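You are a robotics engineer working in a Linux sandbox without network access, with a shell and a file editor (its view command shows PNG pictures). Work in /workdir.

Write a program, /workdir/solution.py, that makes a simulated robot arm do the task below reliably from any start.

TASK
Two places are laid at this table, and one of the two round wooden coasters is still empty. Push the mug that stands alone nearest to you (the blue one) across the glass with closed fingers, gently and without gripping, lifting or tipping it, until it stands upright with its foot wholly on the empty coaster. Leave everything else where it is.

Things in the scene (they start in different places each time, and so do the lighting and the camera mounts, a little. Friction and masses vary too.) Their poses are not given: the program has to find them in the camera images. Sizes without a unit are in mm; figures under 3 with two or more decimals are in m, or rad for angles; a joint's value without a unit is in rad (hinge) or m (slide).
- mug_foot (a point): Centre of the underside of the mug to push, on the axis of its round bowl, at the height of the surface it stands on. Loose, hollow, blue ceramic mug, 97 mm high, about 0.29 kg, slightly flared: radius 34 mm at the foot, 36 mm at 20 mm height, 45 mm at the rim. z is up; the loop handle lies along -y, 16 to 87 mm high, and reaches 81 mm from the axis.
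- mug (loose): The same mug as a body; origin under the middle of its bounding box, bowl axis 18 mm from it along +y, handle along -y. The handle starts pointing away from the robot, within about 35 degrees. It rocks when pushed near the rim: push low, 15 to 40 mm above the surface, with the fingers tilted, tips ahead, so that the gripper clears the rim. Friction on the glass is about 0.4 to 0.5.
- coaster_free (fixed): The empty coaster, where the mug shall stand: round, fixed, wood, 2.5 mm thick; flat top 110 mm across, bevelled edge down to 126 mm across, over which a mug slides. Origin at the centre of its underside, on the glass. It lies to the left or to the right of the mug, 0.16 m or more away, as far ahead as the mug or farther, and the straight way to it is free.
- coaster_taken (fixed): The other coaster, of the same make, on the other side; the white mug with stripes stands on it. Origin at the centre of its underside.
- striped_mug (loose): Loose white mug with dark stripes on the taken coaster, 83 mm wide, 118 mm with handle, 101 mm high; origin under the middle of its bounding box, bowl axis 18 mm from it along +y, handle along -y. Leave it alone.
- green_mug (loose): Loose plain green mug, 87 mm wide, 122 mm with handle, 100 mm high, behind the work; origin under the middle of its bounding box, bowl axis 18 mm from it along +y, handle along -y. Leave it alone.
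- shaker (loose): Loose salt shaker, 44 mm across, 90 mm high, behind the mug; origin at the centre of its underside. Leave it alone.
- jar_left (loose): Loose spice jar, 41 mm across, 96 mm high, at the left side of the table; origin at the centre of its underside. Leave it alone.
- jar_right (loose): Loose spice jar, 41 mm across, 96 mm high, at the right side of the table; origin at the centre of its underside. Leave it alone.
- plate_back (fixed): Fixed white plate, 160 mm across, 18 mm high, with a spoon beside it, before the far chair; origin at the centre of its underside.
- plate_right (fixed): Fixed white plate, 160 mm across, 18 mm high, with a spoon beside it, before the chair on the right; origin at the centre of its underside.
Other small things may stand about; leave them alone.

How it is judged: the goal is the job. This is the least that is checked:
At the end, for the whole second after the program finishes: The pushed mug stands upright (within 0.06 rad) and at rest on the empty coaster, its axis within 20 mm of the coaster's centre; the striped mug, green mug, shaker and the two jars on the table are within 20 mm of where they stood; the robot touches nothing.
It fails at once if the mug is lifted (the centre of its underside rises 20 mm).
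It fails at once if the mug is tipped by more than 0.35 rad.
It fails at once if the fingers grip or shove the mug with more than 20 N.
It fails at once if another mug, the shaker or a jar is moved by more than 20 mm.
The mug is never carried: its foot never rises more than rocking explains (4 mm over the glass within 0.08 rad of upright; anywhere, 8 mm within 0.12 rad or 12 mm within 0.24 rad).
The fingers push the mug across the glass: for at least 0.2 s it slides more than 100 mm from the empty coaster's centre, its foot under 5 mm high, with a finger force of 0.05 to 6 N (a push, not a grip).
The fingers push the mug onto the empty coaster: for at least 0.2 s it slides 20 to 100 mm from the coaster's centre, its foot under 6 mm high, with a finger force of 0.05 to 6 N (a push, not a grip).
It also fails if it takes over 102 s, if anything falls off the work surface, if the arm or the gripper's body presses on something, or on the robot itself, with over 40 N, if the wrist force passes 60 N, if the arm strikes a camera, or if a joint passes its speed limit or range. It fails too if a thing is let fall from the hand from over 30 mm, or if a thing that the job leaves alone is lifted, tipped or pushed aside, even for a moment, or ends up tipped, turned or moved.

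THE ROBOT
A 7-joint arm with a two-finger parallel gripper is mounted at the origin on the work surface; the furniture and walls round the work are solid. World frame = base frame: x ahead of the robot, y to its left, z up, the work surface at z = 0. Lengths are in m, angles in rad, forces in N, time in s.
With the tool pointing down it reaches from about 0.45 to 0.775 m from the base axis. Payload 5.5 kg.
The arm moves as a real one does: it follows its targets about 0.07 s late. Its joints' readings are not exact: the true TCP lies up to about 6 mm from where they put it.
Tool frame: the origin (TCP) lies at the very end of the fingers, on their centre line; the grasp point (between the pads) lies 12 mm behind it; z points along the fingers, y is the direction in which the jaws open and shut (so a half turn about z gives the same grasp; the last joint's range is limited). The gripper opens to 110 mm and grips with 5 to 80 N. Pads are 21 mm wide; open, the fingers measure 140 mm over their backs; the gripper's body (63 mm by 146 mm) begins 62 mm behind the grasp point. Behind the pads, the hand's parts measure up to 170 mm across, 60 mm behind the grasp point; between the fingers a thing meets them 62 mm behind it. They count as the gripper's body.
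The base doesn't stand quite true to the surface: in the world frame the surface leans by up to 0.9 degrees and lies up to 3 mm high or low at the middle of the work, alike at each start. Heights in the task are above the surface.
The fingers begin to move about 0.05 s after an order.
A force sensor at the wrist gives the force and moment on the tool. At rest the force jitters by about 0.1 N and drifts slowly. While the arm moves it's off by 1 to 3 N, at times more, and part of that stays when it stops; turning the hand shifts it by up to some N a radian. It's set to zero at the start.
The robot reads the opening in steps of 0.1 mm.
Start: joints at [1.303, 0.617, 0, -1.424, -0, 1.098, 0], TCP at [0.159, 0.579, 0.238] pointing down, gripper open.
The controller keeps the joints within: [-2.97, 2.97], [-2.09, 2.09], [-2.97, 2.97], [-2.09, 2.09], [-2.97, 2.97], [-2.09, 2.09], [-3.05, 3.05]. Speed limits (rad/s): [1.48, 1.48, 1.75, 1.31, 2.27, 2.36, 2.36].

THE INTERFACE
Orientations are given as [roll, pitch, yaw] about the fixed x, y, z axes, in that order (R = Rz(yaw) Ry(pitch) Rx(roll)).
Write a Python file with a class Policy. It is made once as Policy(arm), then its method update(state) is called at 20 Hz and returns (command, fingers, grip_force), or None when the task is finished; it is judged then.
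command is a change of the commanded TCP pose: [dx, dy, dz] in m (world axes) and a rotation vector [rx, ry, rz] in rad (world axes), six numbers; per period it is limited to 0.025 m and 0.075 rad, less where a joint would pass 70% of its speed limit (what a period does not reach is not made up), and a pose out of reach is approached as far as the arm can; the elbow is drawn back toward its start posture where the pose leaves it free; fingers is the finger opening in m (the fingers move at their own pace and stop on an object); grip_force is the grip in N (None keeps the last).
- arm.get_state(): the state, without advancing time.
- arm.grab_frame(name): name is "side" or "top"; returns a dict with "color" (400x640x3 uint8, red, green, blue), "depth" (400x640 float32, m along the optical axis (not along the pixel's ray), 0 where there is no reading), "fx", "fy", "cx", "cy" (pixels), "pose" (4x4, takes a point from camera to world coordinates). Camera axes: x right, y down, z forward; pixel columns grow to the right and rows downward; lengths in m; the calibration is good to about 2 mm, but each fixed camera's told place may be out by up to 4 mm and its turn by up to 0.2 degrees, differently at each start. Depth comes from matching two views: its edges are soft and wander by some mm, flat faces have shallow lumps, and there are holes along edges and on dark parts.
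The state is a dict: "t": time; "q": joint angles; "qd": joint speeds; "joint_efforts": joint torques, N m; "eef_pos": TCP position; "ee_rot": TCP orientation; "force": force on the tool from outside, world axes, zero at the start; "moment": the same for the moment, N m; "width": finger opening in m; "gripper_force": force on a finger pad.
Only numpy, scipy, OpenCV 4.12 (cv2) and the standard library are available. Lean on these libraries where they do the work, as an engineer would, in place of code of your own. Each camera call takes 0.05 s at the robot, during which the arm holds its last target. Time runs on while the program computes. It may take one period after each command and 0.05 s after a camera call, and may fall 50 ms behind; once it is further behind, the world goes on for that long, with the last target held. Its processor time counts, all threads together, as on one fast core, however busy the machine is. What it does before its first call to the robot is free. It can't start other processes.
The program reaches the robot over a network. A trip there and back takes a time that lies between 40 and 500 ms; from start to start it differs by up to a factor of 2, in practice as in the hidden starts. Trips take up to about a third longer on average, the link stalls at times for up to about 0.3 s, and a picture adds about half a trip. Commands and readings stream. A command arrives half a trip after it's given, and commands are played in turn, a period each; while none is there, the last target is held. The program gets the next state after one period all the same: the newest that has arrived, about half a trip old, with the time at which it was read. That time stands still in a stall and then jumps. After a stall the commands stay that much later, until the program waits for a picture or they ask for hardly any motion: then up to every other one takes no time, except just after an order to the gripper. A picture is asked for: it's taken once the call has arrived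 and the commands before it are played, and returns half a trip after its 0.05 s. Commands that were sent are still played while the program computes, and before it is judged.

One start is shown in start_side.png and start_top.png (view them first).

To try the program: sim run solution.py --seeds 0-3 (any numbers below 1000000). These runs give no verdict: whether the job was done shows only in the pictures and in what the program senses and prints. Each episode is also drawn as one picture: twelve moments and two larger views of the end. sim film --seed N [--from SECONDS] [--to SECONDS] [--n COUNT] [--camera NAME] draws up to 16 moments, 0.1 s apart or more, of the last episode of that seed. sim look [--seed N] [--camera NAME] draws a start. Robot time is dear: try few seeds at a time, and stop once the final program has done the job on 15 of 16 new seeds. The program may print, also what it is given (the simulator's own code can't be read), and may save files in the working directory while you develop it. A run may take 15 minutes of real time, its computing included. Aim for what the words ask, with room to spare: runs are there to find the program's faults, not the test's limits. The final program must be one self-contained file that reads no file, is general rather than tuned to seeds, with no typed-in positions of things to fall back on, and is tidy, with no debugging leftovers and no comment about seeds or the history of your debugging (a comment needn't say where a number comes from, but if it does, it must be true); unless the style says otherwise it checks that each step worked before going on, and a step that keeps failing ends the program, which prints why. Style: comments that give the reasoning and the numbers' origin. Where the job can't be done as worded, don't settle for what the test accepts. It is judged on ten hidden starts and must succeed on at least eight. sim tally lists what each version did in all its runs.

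View /workdir/start_side.png

View /workdir/start_top.png

```bash
cd /workdir; ls -la; sim --help; sim run --help; sim look --help; python3 -c "import matplotlib; print(1)"; nproc
```

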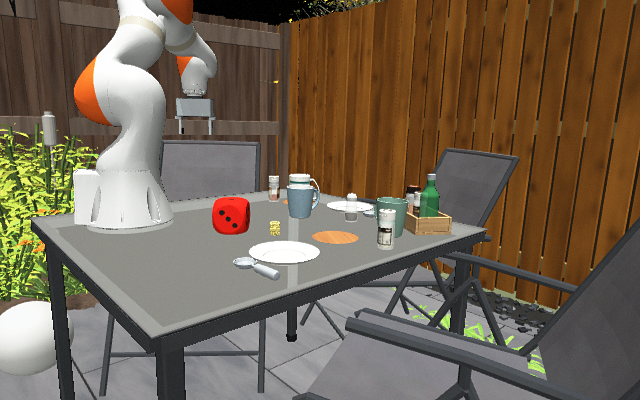

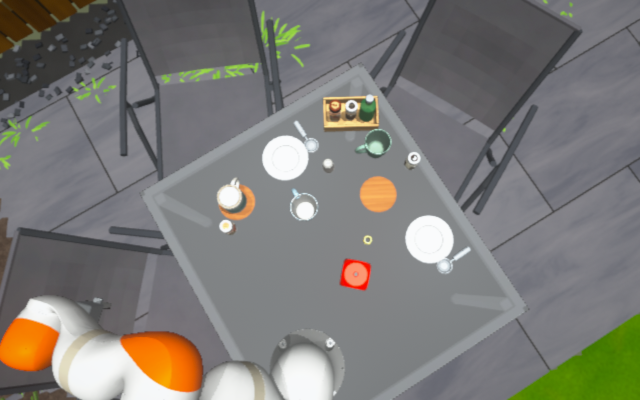

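```text
total 692
drwxr-xr-x  3 agent agent   4096 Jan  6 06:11 .
drwxr-xr-x 23 root  root    4096 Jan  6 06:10 ..
drwxr-xr-x  2 agent agent   4096 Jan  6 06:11 pics
-rw-r--r--  1 agent agent 428584 Jan  1  1970 start_side.png
-rw-r--r--  1 agent agent 262897 Jan  1  1970 start_top.png
usage: sim [-h] {run,look,film,tally} ...

positional arguments:
  {run,look,film,tally}

options:
  -h, --help            show this help message and exit
usage: sim run [-h] [--seeds SEEDS] [--film] program

positional arguments:
  program

options:
  -h, --help     show this help message and exit
  --seeds SEEDS
  --film
usage: sim look [-h] [--seed SEED] [--camera CAMERA]

options:
  -h, --help       show this help message and exit
  --seed SEED
  --camera CAMERA
4
Traceback (most recent call last):
  File "<string>", line 1, in <module>
    import matplotlib; print(1)
    ^^^^^^^^^^^^^^^^^
ModuleNotFoundError: No module named 'matplotlib'
```

```bash
cd /workdir; mkdir -p data; cat > cap.py <<'E'
import numpy as np, pickle, time, os
class Policy:
    def __init__(s, arm):
        s.arm=arm
    def update(s, st):
        d={'st':st}
        for n in ('top','side'):
            d[n]=[]
            for i in range(3):
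                d[n].append(s.arm.grab_frame(n)); print(s.arm.get_state()['t'])
        k=len(os.listdir('/workdir/data'))
        pickle.dump(d,open('/workdir/data/c%d_%d.pkl'%(k,os.getpid()),'wb'))
        print(st); print(d['top'][0]['pose'],d['side'][0]['pose'],[ (d[n][0]['fx'],d[n][0]['cx'],d[n][0]['cy']) for n in ('top','side')])
        return None
E
sim run cap.py --seeds 0-5; ls data pics
```

```text
seed 0: ran (4.5 s)
  peaks (forces smoothed over 0.04 s; joint_speed as a share of its limit): {'wrist_N': 0.05, 'joint_speed': 0.0}
  printed:
    0.375
    0.9083
    1.4417
    1.975
    2.5
    3.0417
    {'t': 0.0, 'q': array([ 1.30299881e+00,  6.17299544e-01,  2.30857322e-06, -1.42439916e+00,
           -8.38371096e-08,  1.09829764e+00,  2.26654392e-06]), 'qd': array([-5.70395207e-04, -3.02842193e-04, -5.39728950e-04, -1.98517271e-05,
            2.11885326e-04,  5.45038157e-04,  5.32145420e-05]), 'joint_efforts': array([-3.16541891e-01, -6.04954801e+01, -6.16020590e-01,  2.45073475e+01,
           -6.48416579e-01,  4.07429764e-02,  4.03979323e-02]), 'eef_pos': array([0.15877079, 0.57864003, 0.23751082]), 'ee_rot': array([ 3.14159139e+00,  1.59631016e-03, -1.83859419e+00]), 'force': array([0., 0., 0.]), 'moment': array([-0.00175702, -0.0011365 , -0.00264283]), 'gripper_force': 0.0, 'width': 0.110476}
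    [[ 0.0040134  -0.98479533  0.17367225  0.27902319]
     [-0.99997401 -0.00291208  0.00659567 -0.07593384]
     [-0.00598964 -0.17369421 -0.98478142  1.64228194]
     [ 0.          0.          0.          1.        ]] [[ 0.97071197 -0.07143475  0.22938037  0.24647411]
     [-0.23889797 -0.18599953  0.9530645  -1.33977185]
     [-0.02541728 -0.97994962 -0.19761758  0.29851765]
     [ 0.          0.          0.          1.        ]] [(489.9832372612841, 321.9467739578992, 192.74961998831523), (429.4556021564307, 316.44630287922797, 204.4001287643541)]
seed 1: ran (5.46 s)
  peaks (forces smoothed over 0.04 s; joint_speed as a share of its limit): {'wrist_N': 0.05, 'joint_speed': 0.0}
  printed:
    0.4583
    1.1667
    1.85
    2.55
    3.25
    3.9333
    {'t': 0.0, 'q': array([ 1.30300024e+00,  6.17300858e-01,  3.09406898e-07, -1.42440058e+00,
            3.21113723e-07,  1.09830144e+00, -5.66906399e-07]), 'qd': array([-4.80219312e-04, -7.38277056e-05,  6.36790746e-04,  5.13624448e-04,
            2.89292922e-04,  7.69548592e-05,  2.29885558e-04]), 'joint_efforts': array([-3.10648019e-01, -6.04516241e+01, -5.94937412e-01,  2.45595531e+01,
           -6.09350209e-01,  5.75867535e-02,  3.97112653e-02]), 'eef_pos': array([0.15877044, 0.57863816, 0.23750952]), 'ee_rot': array([ 3.14159219e+00,  1.58977778e-03, -1.83859174e+00]), 'force': array([0., 0., 0.]), 'moment': array([ 0.00260797, -0.00596692,  0.00176537]), 'gripper_force': 0.0, 'width': 0.110476}
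    [[-0.01916584 -0.98789647  0.15392608  0.2812657 ]
     [-0.99980335  0.0197211   0.00208111 -0.08735542]
     [-0.00509151 -0.15385592 -0.98808017  1.63928752]
     [ 0.          0.          0.          1.        ]] [[ 0.97404498 -0.06549073  0.21667336  0.26405736]
     [-0.22590212 -0.22076439  0.9488052  -1.33475933]
     [-0.01430419 -0.97312592 -0.22982894  0.32147807]
     [ 0.          0.          0.          1.        ]] [(489.9832372612841, 321.9467739578992, 192.74961998831523), (429.4556021564307, 316.44630287922797, 204.4001287643541)]
seed 2: ran (4.88 s)
  peaks (forces smoothed over 0.04 s; joint_speed as a share of its limit): {'wrist_N': 0.05, 'joint_speed': 0.0}
  printed:
    0.4167
    1.025
    1.6167
    2.2167
    2.825
    3.3833
    {'t': 0.0, 'q': array([ 1.30300217e+00,  6.17300907e-01,  1.23138679e-06, -1.42439929e+00,
           -1.23851798e-06,  1.09830259e+00,  3.88446654e-07]), 'qd': array([ 4.30680598e-04,  1.72214019e-04,  3.40537812e-04, -4.69419613e-04,
            2.13167663e-04, -2.37695911e-04,  3.92647905e-05]), 'joint_efforts': array([-3.17333070e-01, -6.04918789e+01, -6.60483673e-01,  2.45068691e+01,
           -6.36401759e-01,  4.37194208e-02, -7.03926686e-03]), 'eef_pos': array([0.15876927, 0.57863876, 0.23750995]), 'ee_rot': array([-3.14159226e+00,  1.58987187e-03, -1.83858930e+00]), 'force': array([0., 0., 0.]), 'moment': array([ 0.00065681,  0.00342662, -0.00186626]), 'gripper_force': 0.0, 'width': 0.110476}
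    [[-0.02876024 -0.9851016   0.16955142  0.26585013]
     [-0.99947034  0.03092426  0.01013576 -0.09414035]
     [-0.01522801 -0.16917011 -0.98546922  1.66590579]
     [ 0.          0.          0.          1.        ]] [[ 0.97346142 -0.06649708  0.21897716  0.26857004]
     [-0.22776082 -0.1882175   0.95535291 -1.34100094]
     [-0.02231285 -0.97987362 -0.1983679   0.31614923]
     [ 0.          0.          0.          1.        ]] [(489.9832372612841, 321.9467739578992, 192.74961998831523), (429.4556021564307, 316.44630287922797, 204.4001287643541)]
seed 3: ran (5.88 s)
  peaks (forces smoothed over 0.04 s; joint_speed as a share of its limit): {'wrist_N': 0.05, 'joint_speed': 0.0}
  printed:
    0.4917
    1.275
    2.0417
    2.7917
    3.5833
    4.3333
    {'t': 0.0, 'q': array([ 1.30300078e+00,  6.17300649e-01, -2.00401085e-07, -1.42439945e+00,
            2.25047502e-06,  1.09830068e+00,  8.40475235e-07]), 'qd': array([ 1.08790176e-04,  2.93920120e-04, -1.50712852e-04, -3.25840676e-04,
           -8.55941588e-05, -7.66340504e-04, -4.11530184e-05]), 'joint_efforts': array([-2.72807797e-01, -6.04731509e+01, -6.37586938e-01,  2.44668175e+01,
           -6.37541935e-01,  6.91745445e-02,  4.88642003e-02]), 'eef_pos': array([0.15877013, 0.57863903, 0.23751005]), 'ee_rot': array([ 3.14159076e+00,  1.59187230e-03, -1.83859390e+00]), 'force': array([0., 0., 0.]), 'moment': array([-0.00173572, -0.00241296, -0.00368984]), 'gripper_force': 0.0, 'width': 0.110476}
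    [[-0.0124464  -0.98710485  0.15959039  0.28132159]
     [-0.99984072  0.01432757  0.01064217 -0.09465285]
     [-0.01279148 -0.15943252 -0.98712596  1.66120204]
     [ 0.          0.          0.          1.        ]] [[ 0.97220455 -0.02789242  0.23246576  0.24616741]
     [-0.23291704 -0.21628178  0.94814126 -1.34432108]
     [ 0.02383216 -0.97593248 -0.21676675  0.31252464]
     [ 0.          0.          0.          1.        ]] [(489.9832372612841, 321.9467739578992, 192.74961998831523), (429.4556021564307, 316.44630287922797, 204.4001287643541)]
seed 4: ran (4.96 s)
  peaks (forces smoothed over 0.04 s; joint_speed as a share of its limit): {'wrist_N': 0.05, 'joint_speed': 0.0}
  printed:
    0.45
    1.05
    1.6667
    2.25
    2.875
    3.475
    {'t': 0.0, 'q': array([ 1.30300058e+00,  6.17300918e-01,  8.26586149e-07, -1.42439830e+00,
            6.20144662e-07,  1.09830058e+00, -2.27033694e-06]), 'qd': array([-1.32025488e-04, -3.21292639e-04, -3.12122843e-04,  1.25584308e-04,
            1.50915518e-04, -5.14656689e-04, -4.27518975e-05]), 'joint_efforts': array([-3.01594582e-01, -6.05273718e+01, -6.53613344e-01,  2.45149118e+01,
           -6.57492574e-01,  1.01454954e-01, -1.76633776e-02]), 'eef_pos': array([0.15877023, 0.57863956, 0.2375103 ]), 'ee_rot': array([ 3.14159163e+00,  1.59285025e-03, -1.83858941e+00]), 'force': array([0., 0., 0.]), 'moment': array([ 0.00685357, -0.00492252,  0.00735995]), 'gripper_force': 0.0, 'width': 0.110476}
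    [[-3.12448877e-02 -9.84131637e-01  1.74667335e-01  2.83039363e-01]
     [-9.99493363e-01  3.18237750e-02  5.13695910e-04 -8.88376607e-02]
     [-6.06411839e-03 -1.74562792e-01 -9.84627370e-01  1.63674284e+00]
     [ 0.00000000e+00  0.00000000e+00  0.00000000e+00  1.00000000e+00]] [[ 0.97113405 -0.03222079  0.23634821  0.2531682 ]
     [-0.23782391 -0.20720547  0.94894978 -1.33280463]
     [ 0.01839673 -0.9777667  -0.20888716  0.32202718]
     [ 0.          0.          0.          1.        ]] [(489.9832372612841, 321.9467739578992, 192.74961998831523), (429.4556021564307, 316.44630287922797, 204.4001287643541)]
seed 5: ran (5.09 s)
  peaks (forces smoothed over 0.04 s; joint_speed as a share of its limit): {'wrist_N': 0.05, 'joint_speed': 0.0}
  printed:
    0.4333
    1.0667
    1.7
    2.3417
    2.9667
    3.6
    {'t': 0.0, 'q': array([ 1.30300089e+00,  6.17299398e-01,  4.53840853e-07, -1.42440164e+00,
            8.92463963e-07,  1.09829878e+00, -2.70451715e-06]), 'qd': array([-2.56195769e-04, -5.94080119e-04,  1.58504677e-04, -2.94647973e-05,
            1.86223791e-04, -1.16888583e-03, -4.00285937e-04]), 'joint_efforts': array([-2.83302354e-01, -6.05380237e+01, -6.13418625e-01,  2.44466308e+01,
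           -6.65406493e-01,  3.28278540e-02,  5.82949033e-02]), 'eef_pos': array([0.15876996, 0.57863874, 0.23751002]), 'ee_rot': array([ 3.14159160e+00,  1.59283597e-03, -1.83858909e+00]), 'force': array([0., 0., 0.]), 'moment': array([-0.00057921,  0.00155035,  0.00248523]), 'gripper_force': 0.0, 'width': 0.110476}
    [[-0.01830498 -0.98368729  0.17895319  0.25690294]
     [-0.99979939  0.01946436  0.00472487 -0.08853062]
     [-0.008131   -0.1788308  -0.98384624  1.66623156]
     [ 0.          0.          0.          1.        ]] [[ 0.97751397 -0.06586504  0.20032031  0.27607574]
     [-0.20946719 -0.19387403  0.95840302 -1.3446328 ]
     [-0.02428835 -0.97881288 -0.20331113  0.30613787]
     [ 0.          0.          0.          1.        ]] [(489.9832372612841, 321.9467739578992, 192.74961998831523), (429.4556021564307, 316.44630287922797, 204.4001287643541)]
6 run
data:
c0_881.pkl
c1_880.pkl
c2_885.pkl
c3_883.pkl
c4_920.pkl
c5_917.pkl

pics:
```

```bash
cd /workdir; cat > v.py <<'E'
import pickle,glob,numpy as np,cv2
def cloud(f):
    v,u=np.mgrid[:400,:640]; d=f['depth']
    p=np.stack([(u-f['cx'])/f['fx']*d,(v-f['cy'])/f['fy']*d,d],-1)
    return p@f['pose'][:3,:3].T+f['pose'][:3,3]
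T=[];S=[]
for fn in sorted(glob.glob('data/c*')):
    d=pickle.load(open(fn,'rb'))
    for n,L,sl in (('top',T,np.s_[80:310,190:470]),('side',S,np.s_[150:290,190:470])):
        f=d[n][0];P=cloud(f)
        z=cv2.applyColorMap(np.clip((P[...,2]+.02)/.14*255,0,255).astype(np.uint8),cv2.COLORMAP_TURBO); z[f['depth']==0]=0
        L.append(cv2.resize(np.hstack([f['color'][...,::-1][sl],z[sl]]),None,fx=3,fy=3,interpolation=cv2.INTER_NEAREST))
cv2.imwrite('t0.png',np.vstack(T[:2]));cv2.imwrite('s0.png',np.vstack(S[:3]))
cv2.imwrite('t1.png',np.vstack([np.hstack([T[i][:,:840],T[i+1][:,:840]]) for i in (2,4)]))
E
python3 v.py
```

View /workdir/t0.png

View /workdir/s0.png

View /workdir/t1.png

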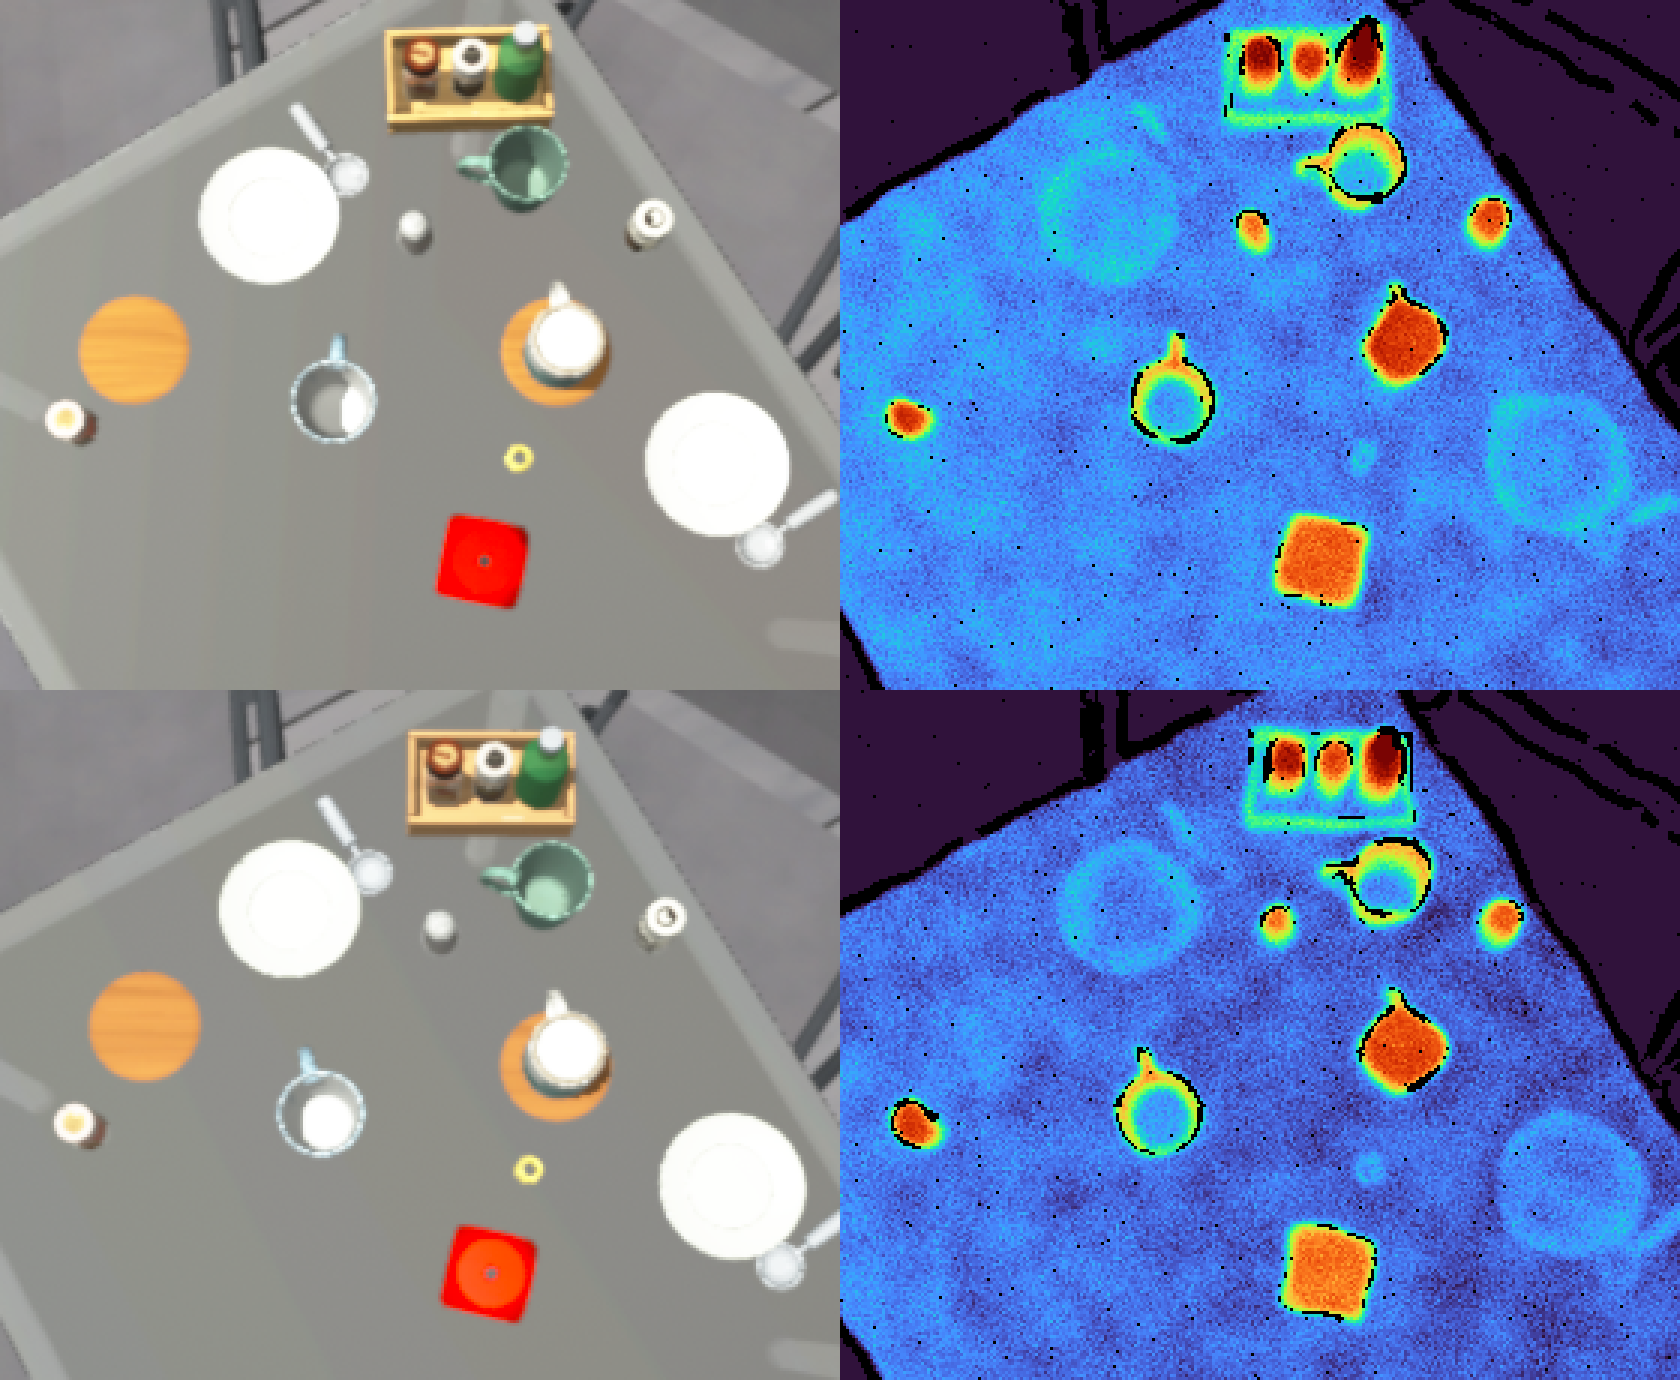

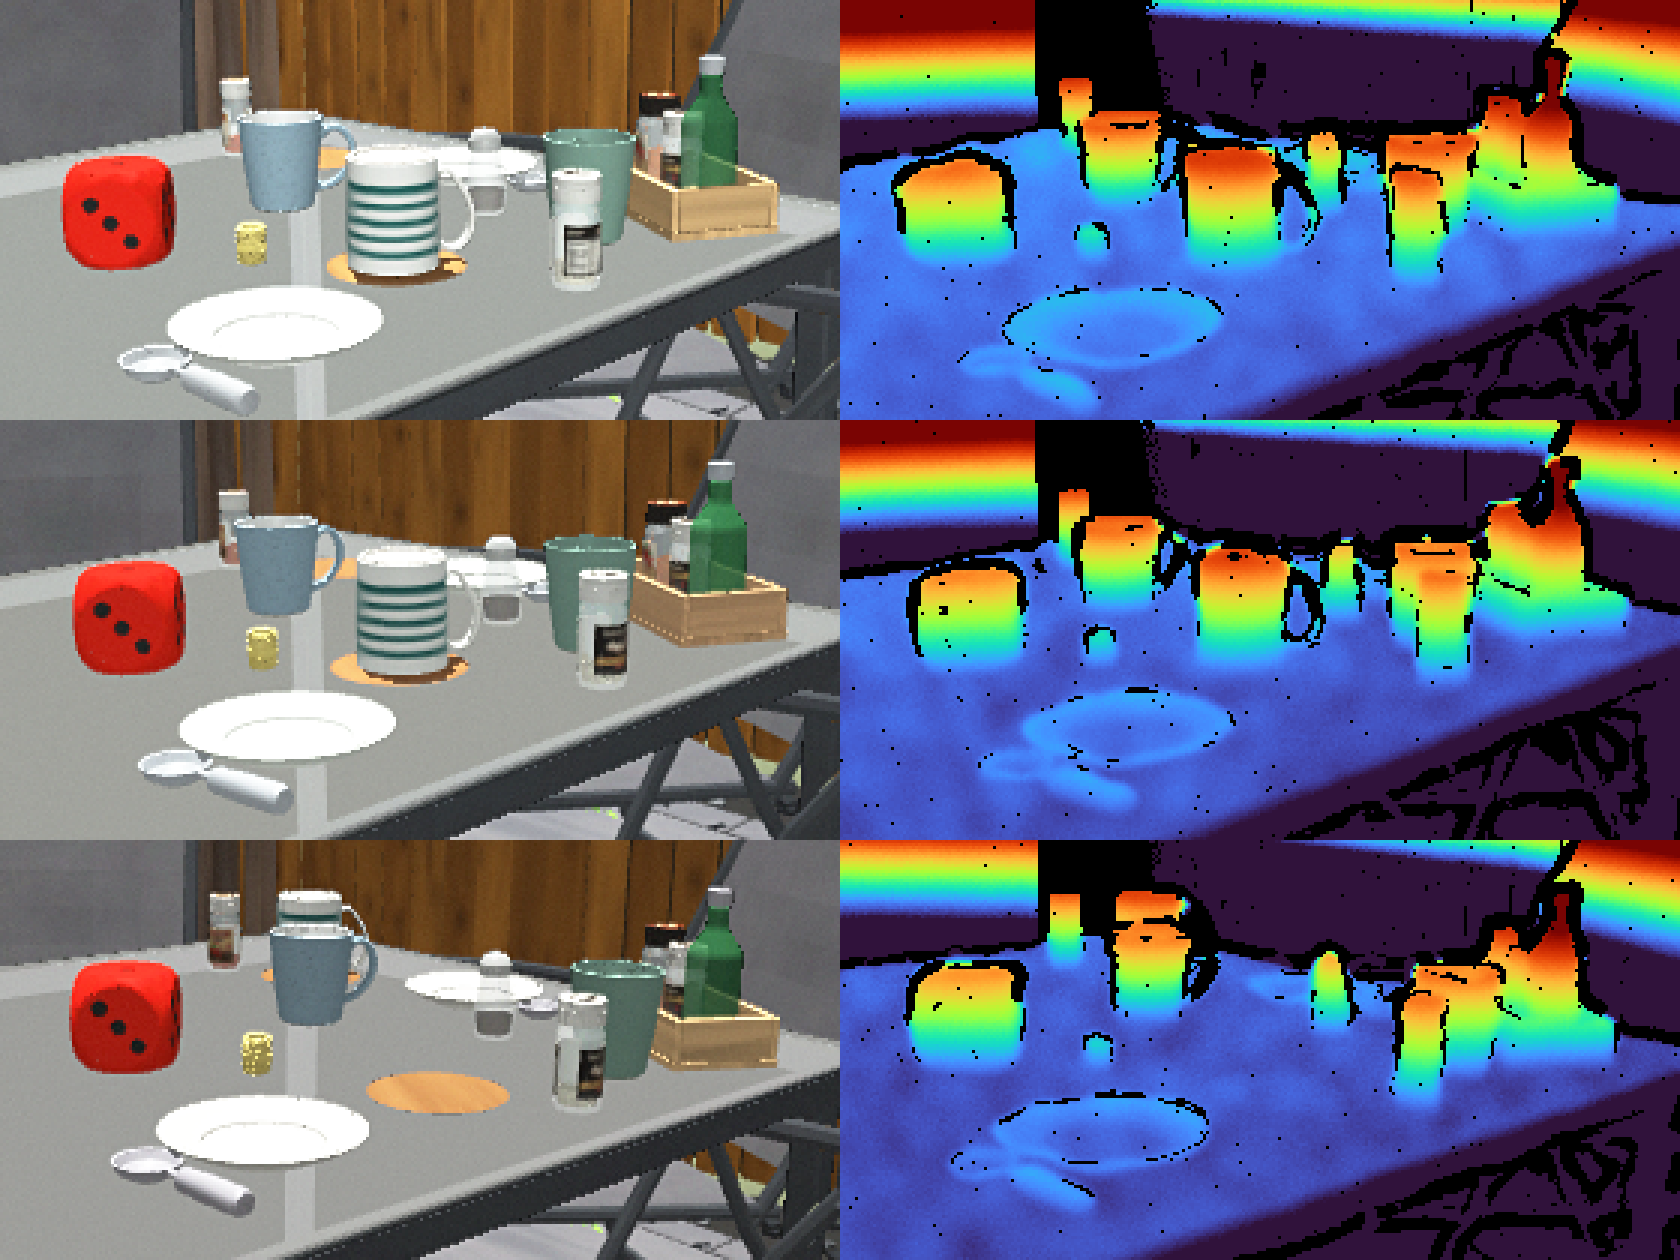

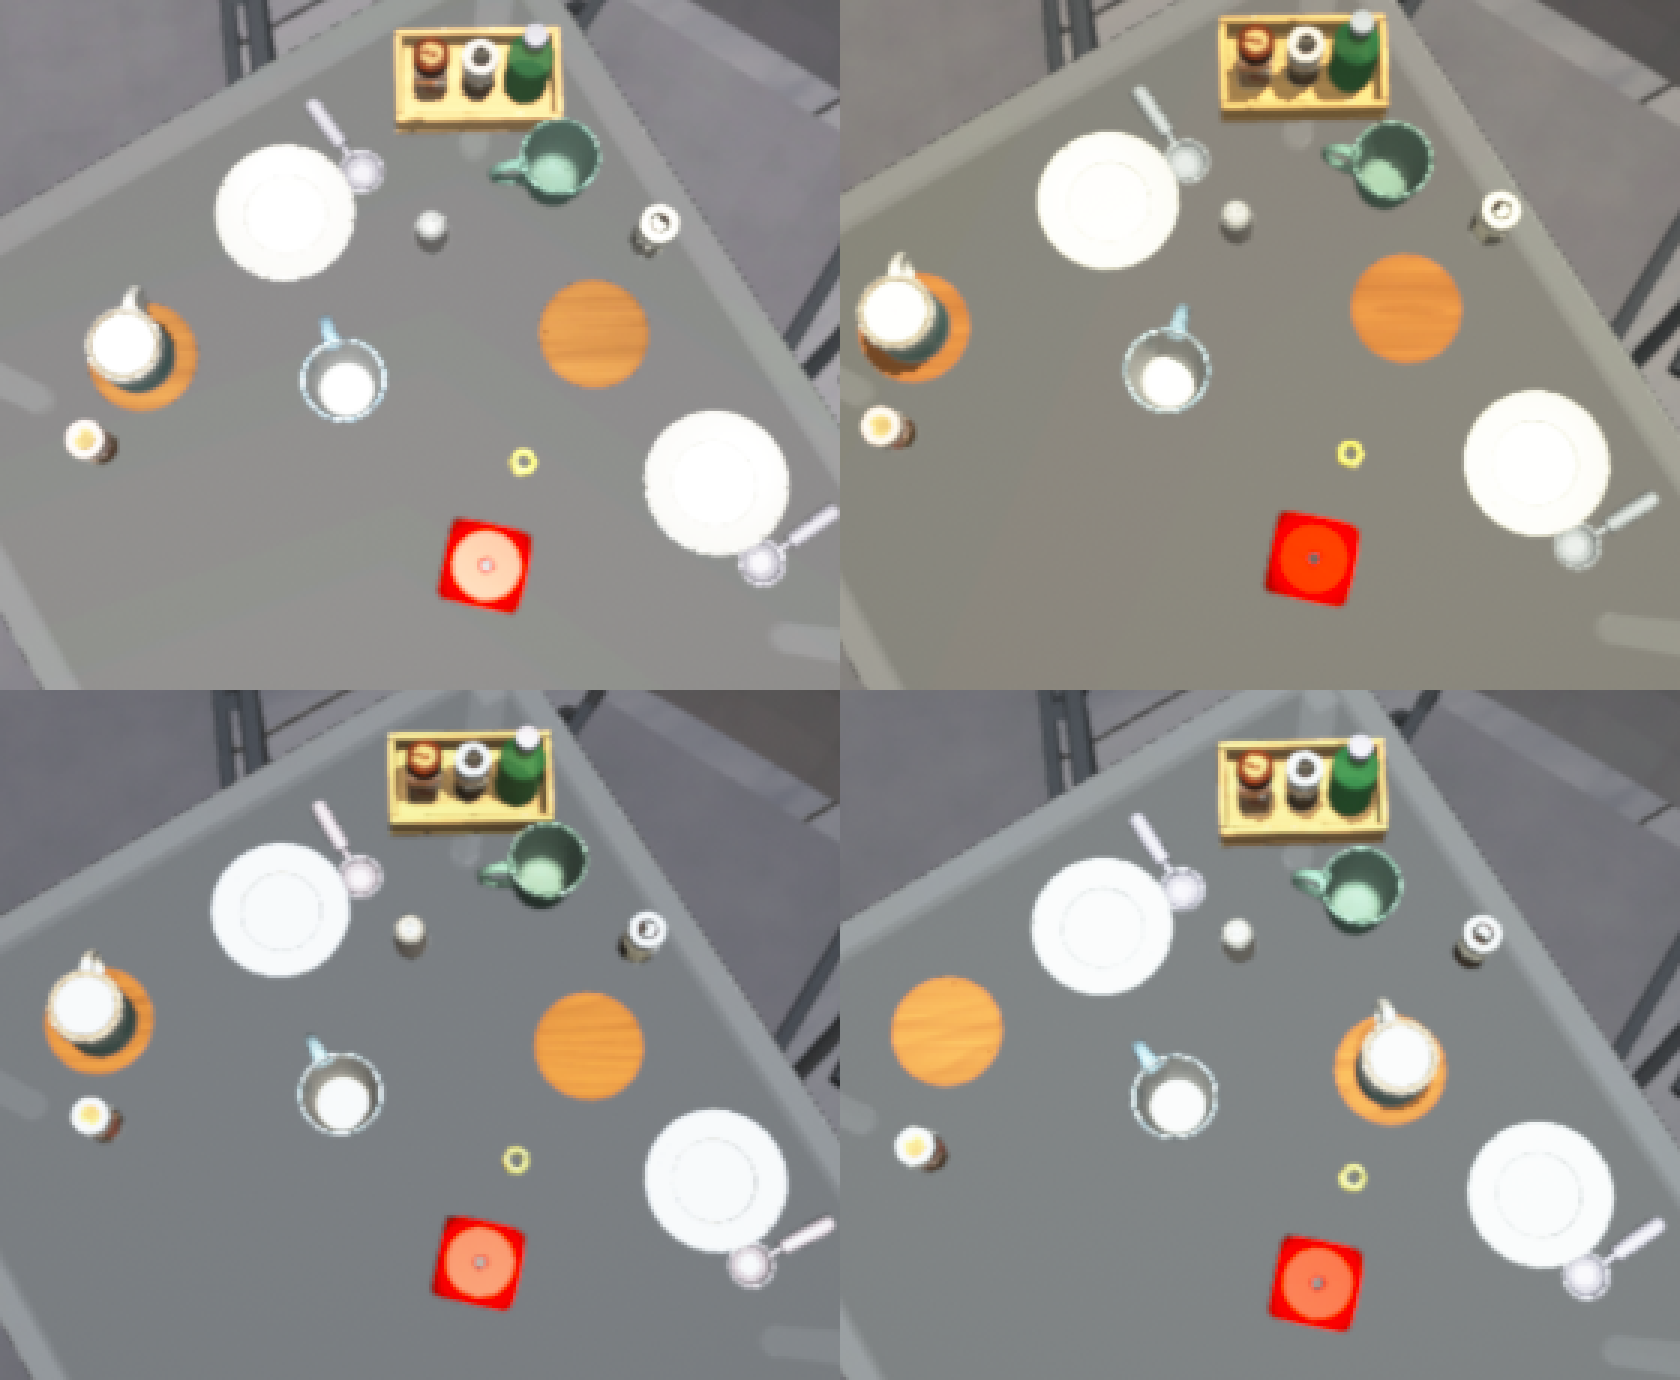

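```bash
cd /workdir; cat > v2.py <<'E'
import pickle,glob,numpy as np,cv2
from scipy.optimize import least_squares
def cloud(f):
    v,u=np.mgrid[:400,:640]; d=f['depth']
    p=np.stack([(u-f['cx'])/f['fx']*d,(v-f['cy'])/f['fy']*d,d],-1)
    return p@f['pose'][:3,:3].T+f['pose'][:3,3]
np.set_printoptions(precision=4,suppress=True)
C=[]
for fn in sorted(glob.glob('data/c*')):
    d=pickle.load(open(fn,'rb'))
    for n in ('side','top'):
        f=d[n][0];P=cloud(f)
        m=(abs(P[...,2])<.025)&(abs(P[...,0]-.5)<.25)&(abs(P[...,1])<.35)&(f['depth']>0)
        p=P[m][::5];A=np.c_[p[:,0]-.55,p[:,1],np.ones(len(p))]
        r=least_squares(lambda c:A@c-p[:,2],[0,0,0],loss='cauchy',f_scale=.002)
        print(fn,n,r.x,np.median(abs(r.fun)), np.std((d[n][0]['depth']-d[n][1]['depth'])[m&(d[n][1]['depth']>0)]))
    h=P[...,2]-r.x[0]*(P[...,0]-.55)-r.x[1]*P[...,1]-r.x[2]
    m=(h>.02)&(h<.2)&(P[...,0]>.2)&(f['depth']>0)
    k,l=cv2.connectedComponents(cv2.morphologyEx(m.astype(np.uint8),cv2.MORPH_CLOSE,np.ones((3,3))))
    for i in range(1,k):
        q=(l==i)&m
        if q.sum()>8: print('   ',q.sum(),P[q][:,:2].mean(0),P[q][:,:2].min(0),P[q][:,:2].max(0),np.percentile(h[q],95).round(3))
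    q=(abs(P[...,0]-.53)<.03)&(abs(P[...,1])<.03); v,u=np.argwhere(q).mean(0).astype(int)
    sl=np.s_[v-32:v+28,u-30:u+30]
    z=cv2.applyColorMap(np.clip((h+.02)/.14*255,0,255).astype(np.uint8),cv2.COLORMAP_TURBO); z[f['depth']==0]=0
    c=f['color'].astype(float); b=np.clip(128+4*(c[...,2]-c[...,0]),0,255).astype(np.uint8)
    C.append(cv2.resize(np.vstack([f['color'][...,::-1][sl],z[sl],np.dstack([b[sl]]*3)]),None,fx=5,fy=5,interpolation=cv2.INTER_NEAREST))
cv2.imwrite('t0.png',np.hstack(C))
E
python3 v2.py
```

View /workdir/t0.png

```text
data/c0_881.pkl side [0.003  0.0142 0.004 ] 0.001987790464961321 0.008742014
data/c0_881.pkl top [0.004  0.0098 0.0047] 0.0035509661902003407 0.0062583014
    4045 [ 1.1165 -0.7738] [ 0.9962 -0.932 ] [ 1.2456 -0.5146] 0.161
    1805 [ 0.8217 -0.1807] [ 0.6907 -0.2805] [ 0.9212 -0.0678] 0.114
    217 [ 0.6638 -0.3609] [ 0.6422 -0.3936] [ 0.7062 -0.3416] 0.097
    129 [ 0.6621 -0.0992] [ 0.6452 -0.1187] [ 0.7007 -0.0809] 0.086
    631 [ 0.5297 -0.2572] [ 0.4838 -0.3149] [ 0.607  -0.2154] 0.105
    390 [ 0.4898 -0.0033] [ 0.4295 -0.0521] [0.5592 0.043 ] 0.075
    179 [0.4626 0.2831] [0.4437 0.2631] [0.4933 0.3224] 0.098
    19 [ 0.4613 -0.3828] [ 0.4496 -0.3951] [ 0.4698 -0.3678] 0.024
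    3718 [0.3464 0.8602] [0.2004 0.7567] [0.4652 0.9924] 0.171
    17 [ 0.3688 -0.4946] [ 0.3524 -0.5073] [ 0.3821 -0.4847] 0.026
    17 [ 0.363  -0.3701] [ 0.349  -0.3814] [ 0.376  -0.3592] 0.024
    24 [ 0.3426 -0.5311] [ 0.3319 -0.5519] [ 0.3541 -0.513 ] 0.025
    15 [ 0.3323 -0.4478] [ 0.3241 -0.4604] [ 0.347  -0.4265] 0.027
    819 [ 0.2972 -0.1612] [ 0.2463 -0.2171] [ 0.3492 -0.1091] 0.094
data/c1_880.pkl side [ 0.0012  0.014  -0.0015] 0.0024114726692553235 0.0094593745
data/c1_880.pkl top [ 0.0014  0.01   -0.002 ] 0.003547169723850407 0.0061333566
    5240 [ 1.1306 -0.7581] [ 0.986  -0.9658] [ 1.2714 -0.4808] 0.165
    1931 [ 0.8153 -0.1851] [ 0.6809 -0.291 ] [ 0.9229 -0.0711] 0.117
    12 [0.7408 0.0111] [ 0.7277 -0.003 ] [0.7591 0.0243] 0.025
    216 [ 0.6778 -0.3548] [ 0.6576 -0.3925] [ 0.7188 -0.336 ] 0.098
    140 [ 0.6755 -0.1104] [ 0.6578 -0.133 ] [ 0.7107 -0.0886] 0.09
    660 [ 0.536  -0.2425] [ 0.4899 -0.3037] [ 0.6169 -0.1988] 0.106
    432 [0.4757 0.0247] [ 0.4195 -0.0291] [0.5471 0.0707] 0.077
    198 [0.4497 0.2772] [0.4283 0.2565] [0.4883 0.3197] 0.103
    3605 [0.35   0.8588] [0.2016 0.7877] [0.4611 0.9728] 0.166
    30 [ 0.3484 -0.4832] [ 0.3297 -0.4972] [ 0.3688 -0.4629] 0.028
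    10 [ 0.3515 -0.5411] [ 0.3429 -0.5536] [ 0.3626 -0.5294] 0.024
    849 [ 0.2973 -0.1615] [ 0.2417 -0.2201] [ 0.3512 -0.1121] 0.096
    11 [ 0.3292 -0.5137] [ 0.3168 -0.5255] [ 0.3364 -0.4994] 0.026
    15 [0.2261 0.6124] [0.2164 0.5786] [0.232  0.6607] 0.194
data/c2_885.pkl side [ 0.0009  0.0052 -0.0052] 0.001815241734785901 0.010452311
data/c2_885.pkl top [-0.0007  0.0039  0.0011] 0.0035800876642338524 0.006230748
    4278 [ 1.1153 -0.7781] [ 0.9934 -0.9491] [ 1.2446 -0.5039] 0.163
    1950 [ 0.818  -0.1953] [ 0.6957 -0.3221] [ 0.9238 -0.0703] 0.119
    182 [ 0.661  -0.3657] [ 0.6426 -0.4   ] [ 0.7046 -0.3455] 0.098
    162 [ 0.6612 -0.1193] [ 0.6437 -0.1439] [ 0.6929 -0.0958] 0.085
    697 [0.5324 0.2171] [0.4907 0.1735] [0.6048 0.2895] 0.104
    382 [ 0.5098 -0.0139] [ 0.4577 -0.0667] [0.5772 0.0348] 0.075
    3861 [0.3418 0.8549] [0.2003 0.7223] [0.4703 0.9956] 0.173
    173 [0.4302 0.2545] [0.4109 0.2385] [0.4571 0.2932] 0.102
    15 [ 0.4408 -0.4557] [ 0.4319 -0.471 ] [ 0.4486 -0.4411] 0.025
    9 [ 0.4088 -0.4959] [ 0.4011 -0.5031] [ 0.4178 -0.4867] 0.028
    62 [ 0.3762 -0.36  ] [ 0.353  -0.3785] [ 0.4027 -0.3466] 0.027
    813 [ 0.2937 -0.1654] [ 0.244  -0.2231] [ 0.3491 -0.1132] 0.094
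    11 [ 0.3276 -0.5236] [ 0.3181 -0.5312] [ 0.3376 -0.5173] 0.024
    12 [0.231  0.6628] [0.2293 0.6189] [0.2334 0.7097] 0.19
data/c3_883.pkl side [-0.0004  0.0061 -0.0008] 0.0018317001525940905 0.0072064353
data/c3_883.pkl top [0.0038 0.0096 0.0027] 0.0035324933597561826 0.0061555863
    3850 [ 1.1012 -0.7786] [ 0.9787 -0.9839] [ 1.2151 -0.5344] 0.16
    1342 [ 0.8399 -0.1651] [ 0.7871 -0.2637] [ 0.9164 -0.0652] 0.119
    480 [ 0.7274 -0.2502] [ 0.6756 -0.3095] [ 0.7752 -0.1833] 0.073
    200 [ 0.6565 -0.3696] [ 0.6356 -0.4051] [ 0.7052 -0.347 ] 0.099
    169 [ 0.6588 -0.0826] [ 0.64   -0.1071] [ 0.6937 -0.0596] 0.085
    631 [0.5573 0.2796] [0.517  0.2445] [0.6377 0.3429] 0.104
    459 [ 0.5072 -0.0039] [ 0.453  -0.0541] [0.5699 0.0464] 0.074
    159 [0.436  0.2934] [0.4181 0.2753] [0.466  0.3272] 0.098
    3133 [0.3469 0.8544] [0.2048 0.7502] [0.4544 0.8993] 0.153
    12 [ 0.376  -0.3443] [ 0.3578 -0.355 ] [ 0.3904 -0.3377] 0.024
    811 [ 0.2882 -0.1573] [ 0.2346 -0.2143] [ 0.3384 -0.1019] 0.097
    9 [ 0.3193 -0.4171] [ 0.3169 -0.4302] [ 0.3236 -0.4044] 0.026
    18 [0.2153 0.6134] [0.2034 0.5815] [0.2234 0.6524] 0.188
data/c4_920.pkl side [-0.0063  0.008   0.0034] 0.001556853178451922 0.008026601
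data/c4_920.pkl top [-0.0012  0.0083  0.0031] 0.0035957069744701705 0.006253008
    4836 [ 1.1235 -0.7512] [ 0.9802 -0.9464] [ 1.2637 -0.4691] 0.163
    1905 [ 0.8116 -0.1922] [ 0.6938 -0.3113] [ 0.9229 -0.0684] 0.12
    23 [0.6947 0.1187] [0.6668 0.1068] [0.7207 0.1242] 0.025
    255 [ 0.6491 -0.3558] [ 0.6255 -0.393 ] [ 0.6935 -0.3294] 0.098
    131 [ 0.6556 -0.0977] [ 0.6415 -0.121 ] [ 0.6835 -0.0759] 0.084
    677 [0.5739 0.2526] [0.5291 0.2148] [0.6559 0.3189] 0.102
    441 [ 0.4958 -0.0114] [ 0.4394 -0.0663] [0.5529 0.0352] 0.075
    177 [0.4542 0.2512] [0.4339 0.2336] [0.4858 0.2948] 0.094
    3598 [0.3454 0.8559] [0.2    0.7833] [0.4589 0.9838] 0.164
    16 [ 0.4031 -0.2115] [ 0.3921 -0.2225] [ 0.4122 -0.2014] 0.027
    17 [ 0.3213 -0.4623] [ 0.308  -0.4794] [ 0.3442 -0.4449] 0.028
    852 [ 0.291  -0.1618] [ 0.235 -0.219] [ 0.3466 -0.1053] 0.094
    10 [ 0.3164 -0.5347] [ 0.3101 -0.5488] [ 0.3298 -0.5132] 0.027
    11 [0.236  0.6212] [0.2289 0.583 ] [0.2426 0.6589] 0.189
data/c5_917.pkl side [-0.005   0.0101 -0.0007] 0.0019695471702405013 0.009233711
data/c5_917.pkl top [-0.0035  0.0098 -0.0049] 0.003628085539687499 0.0061739874
    4904 [ 1.1217 -0.755 ] [ 0.9756 -0.9664] [ 1.2647 -0.4783] 0.168
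    2009 [ 0.811  -0.1838] [ 0.6794 -0.277 ] [ 0.9196 -0.0731] 0.114
    9 [0.7619 0.0497] [0.7573 0.0394] [0.766  0.0565] 0.025
    222 [ 0.655  -0.3567] [ 0.6328 -0.3941] [ 0.7001 -0.331 ] 0.1
    12 [ 0.6792 -0.0021] [ 0.6625 -0.0104] [0.7005 0.004 ] 0.024
    136 [ 0.662  -0.0938] [ 0.6489 -0.1152] [ 0.6933 -0.0707] 0.085
    9 [0.6313 0.0377] [0.6214 0.0281] [0.6393 0.0485] 0.023
    712 [ 0.526  -0.2561] [ 0.4821 -0.3122] [ 0.6062 -0.2138] 0.104
    466 [ 0.5047 -0.0063] [ 0.4465 -0.0587] [0.5629 0.0376] 0.077
    188 [0.4425 0.2543] [0.4222 0.2388] [0.4721 0.2926] 0.1
    16 [ 0.4363 -0.4375] [ 0.4204 -0.4581] [ 0.4519 -0.4104] 0.025
    3188 [0.3497 0.8543] [0.2017 0.7923] [0.466  0.9128] 0.153
    9 [ 0.3363 -0.528 ] [ 0.3327 -0.5373] [ 0.3423 -0.5171] 0.026
    849 [ 0.2892 -0.1597] [ 0.2337 -0.2141] [ 0.3446 -0.1108] 0.094
    24 [ 0.3133 -0.4312] [ 0.303  -0.4501] [ 0.3223 -0.4067] 0.025
```

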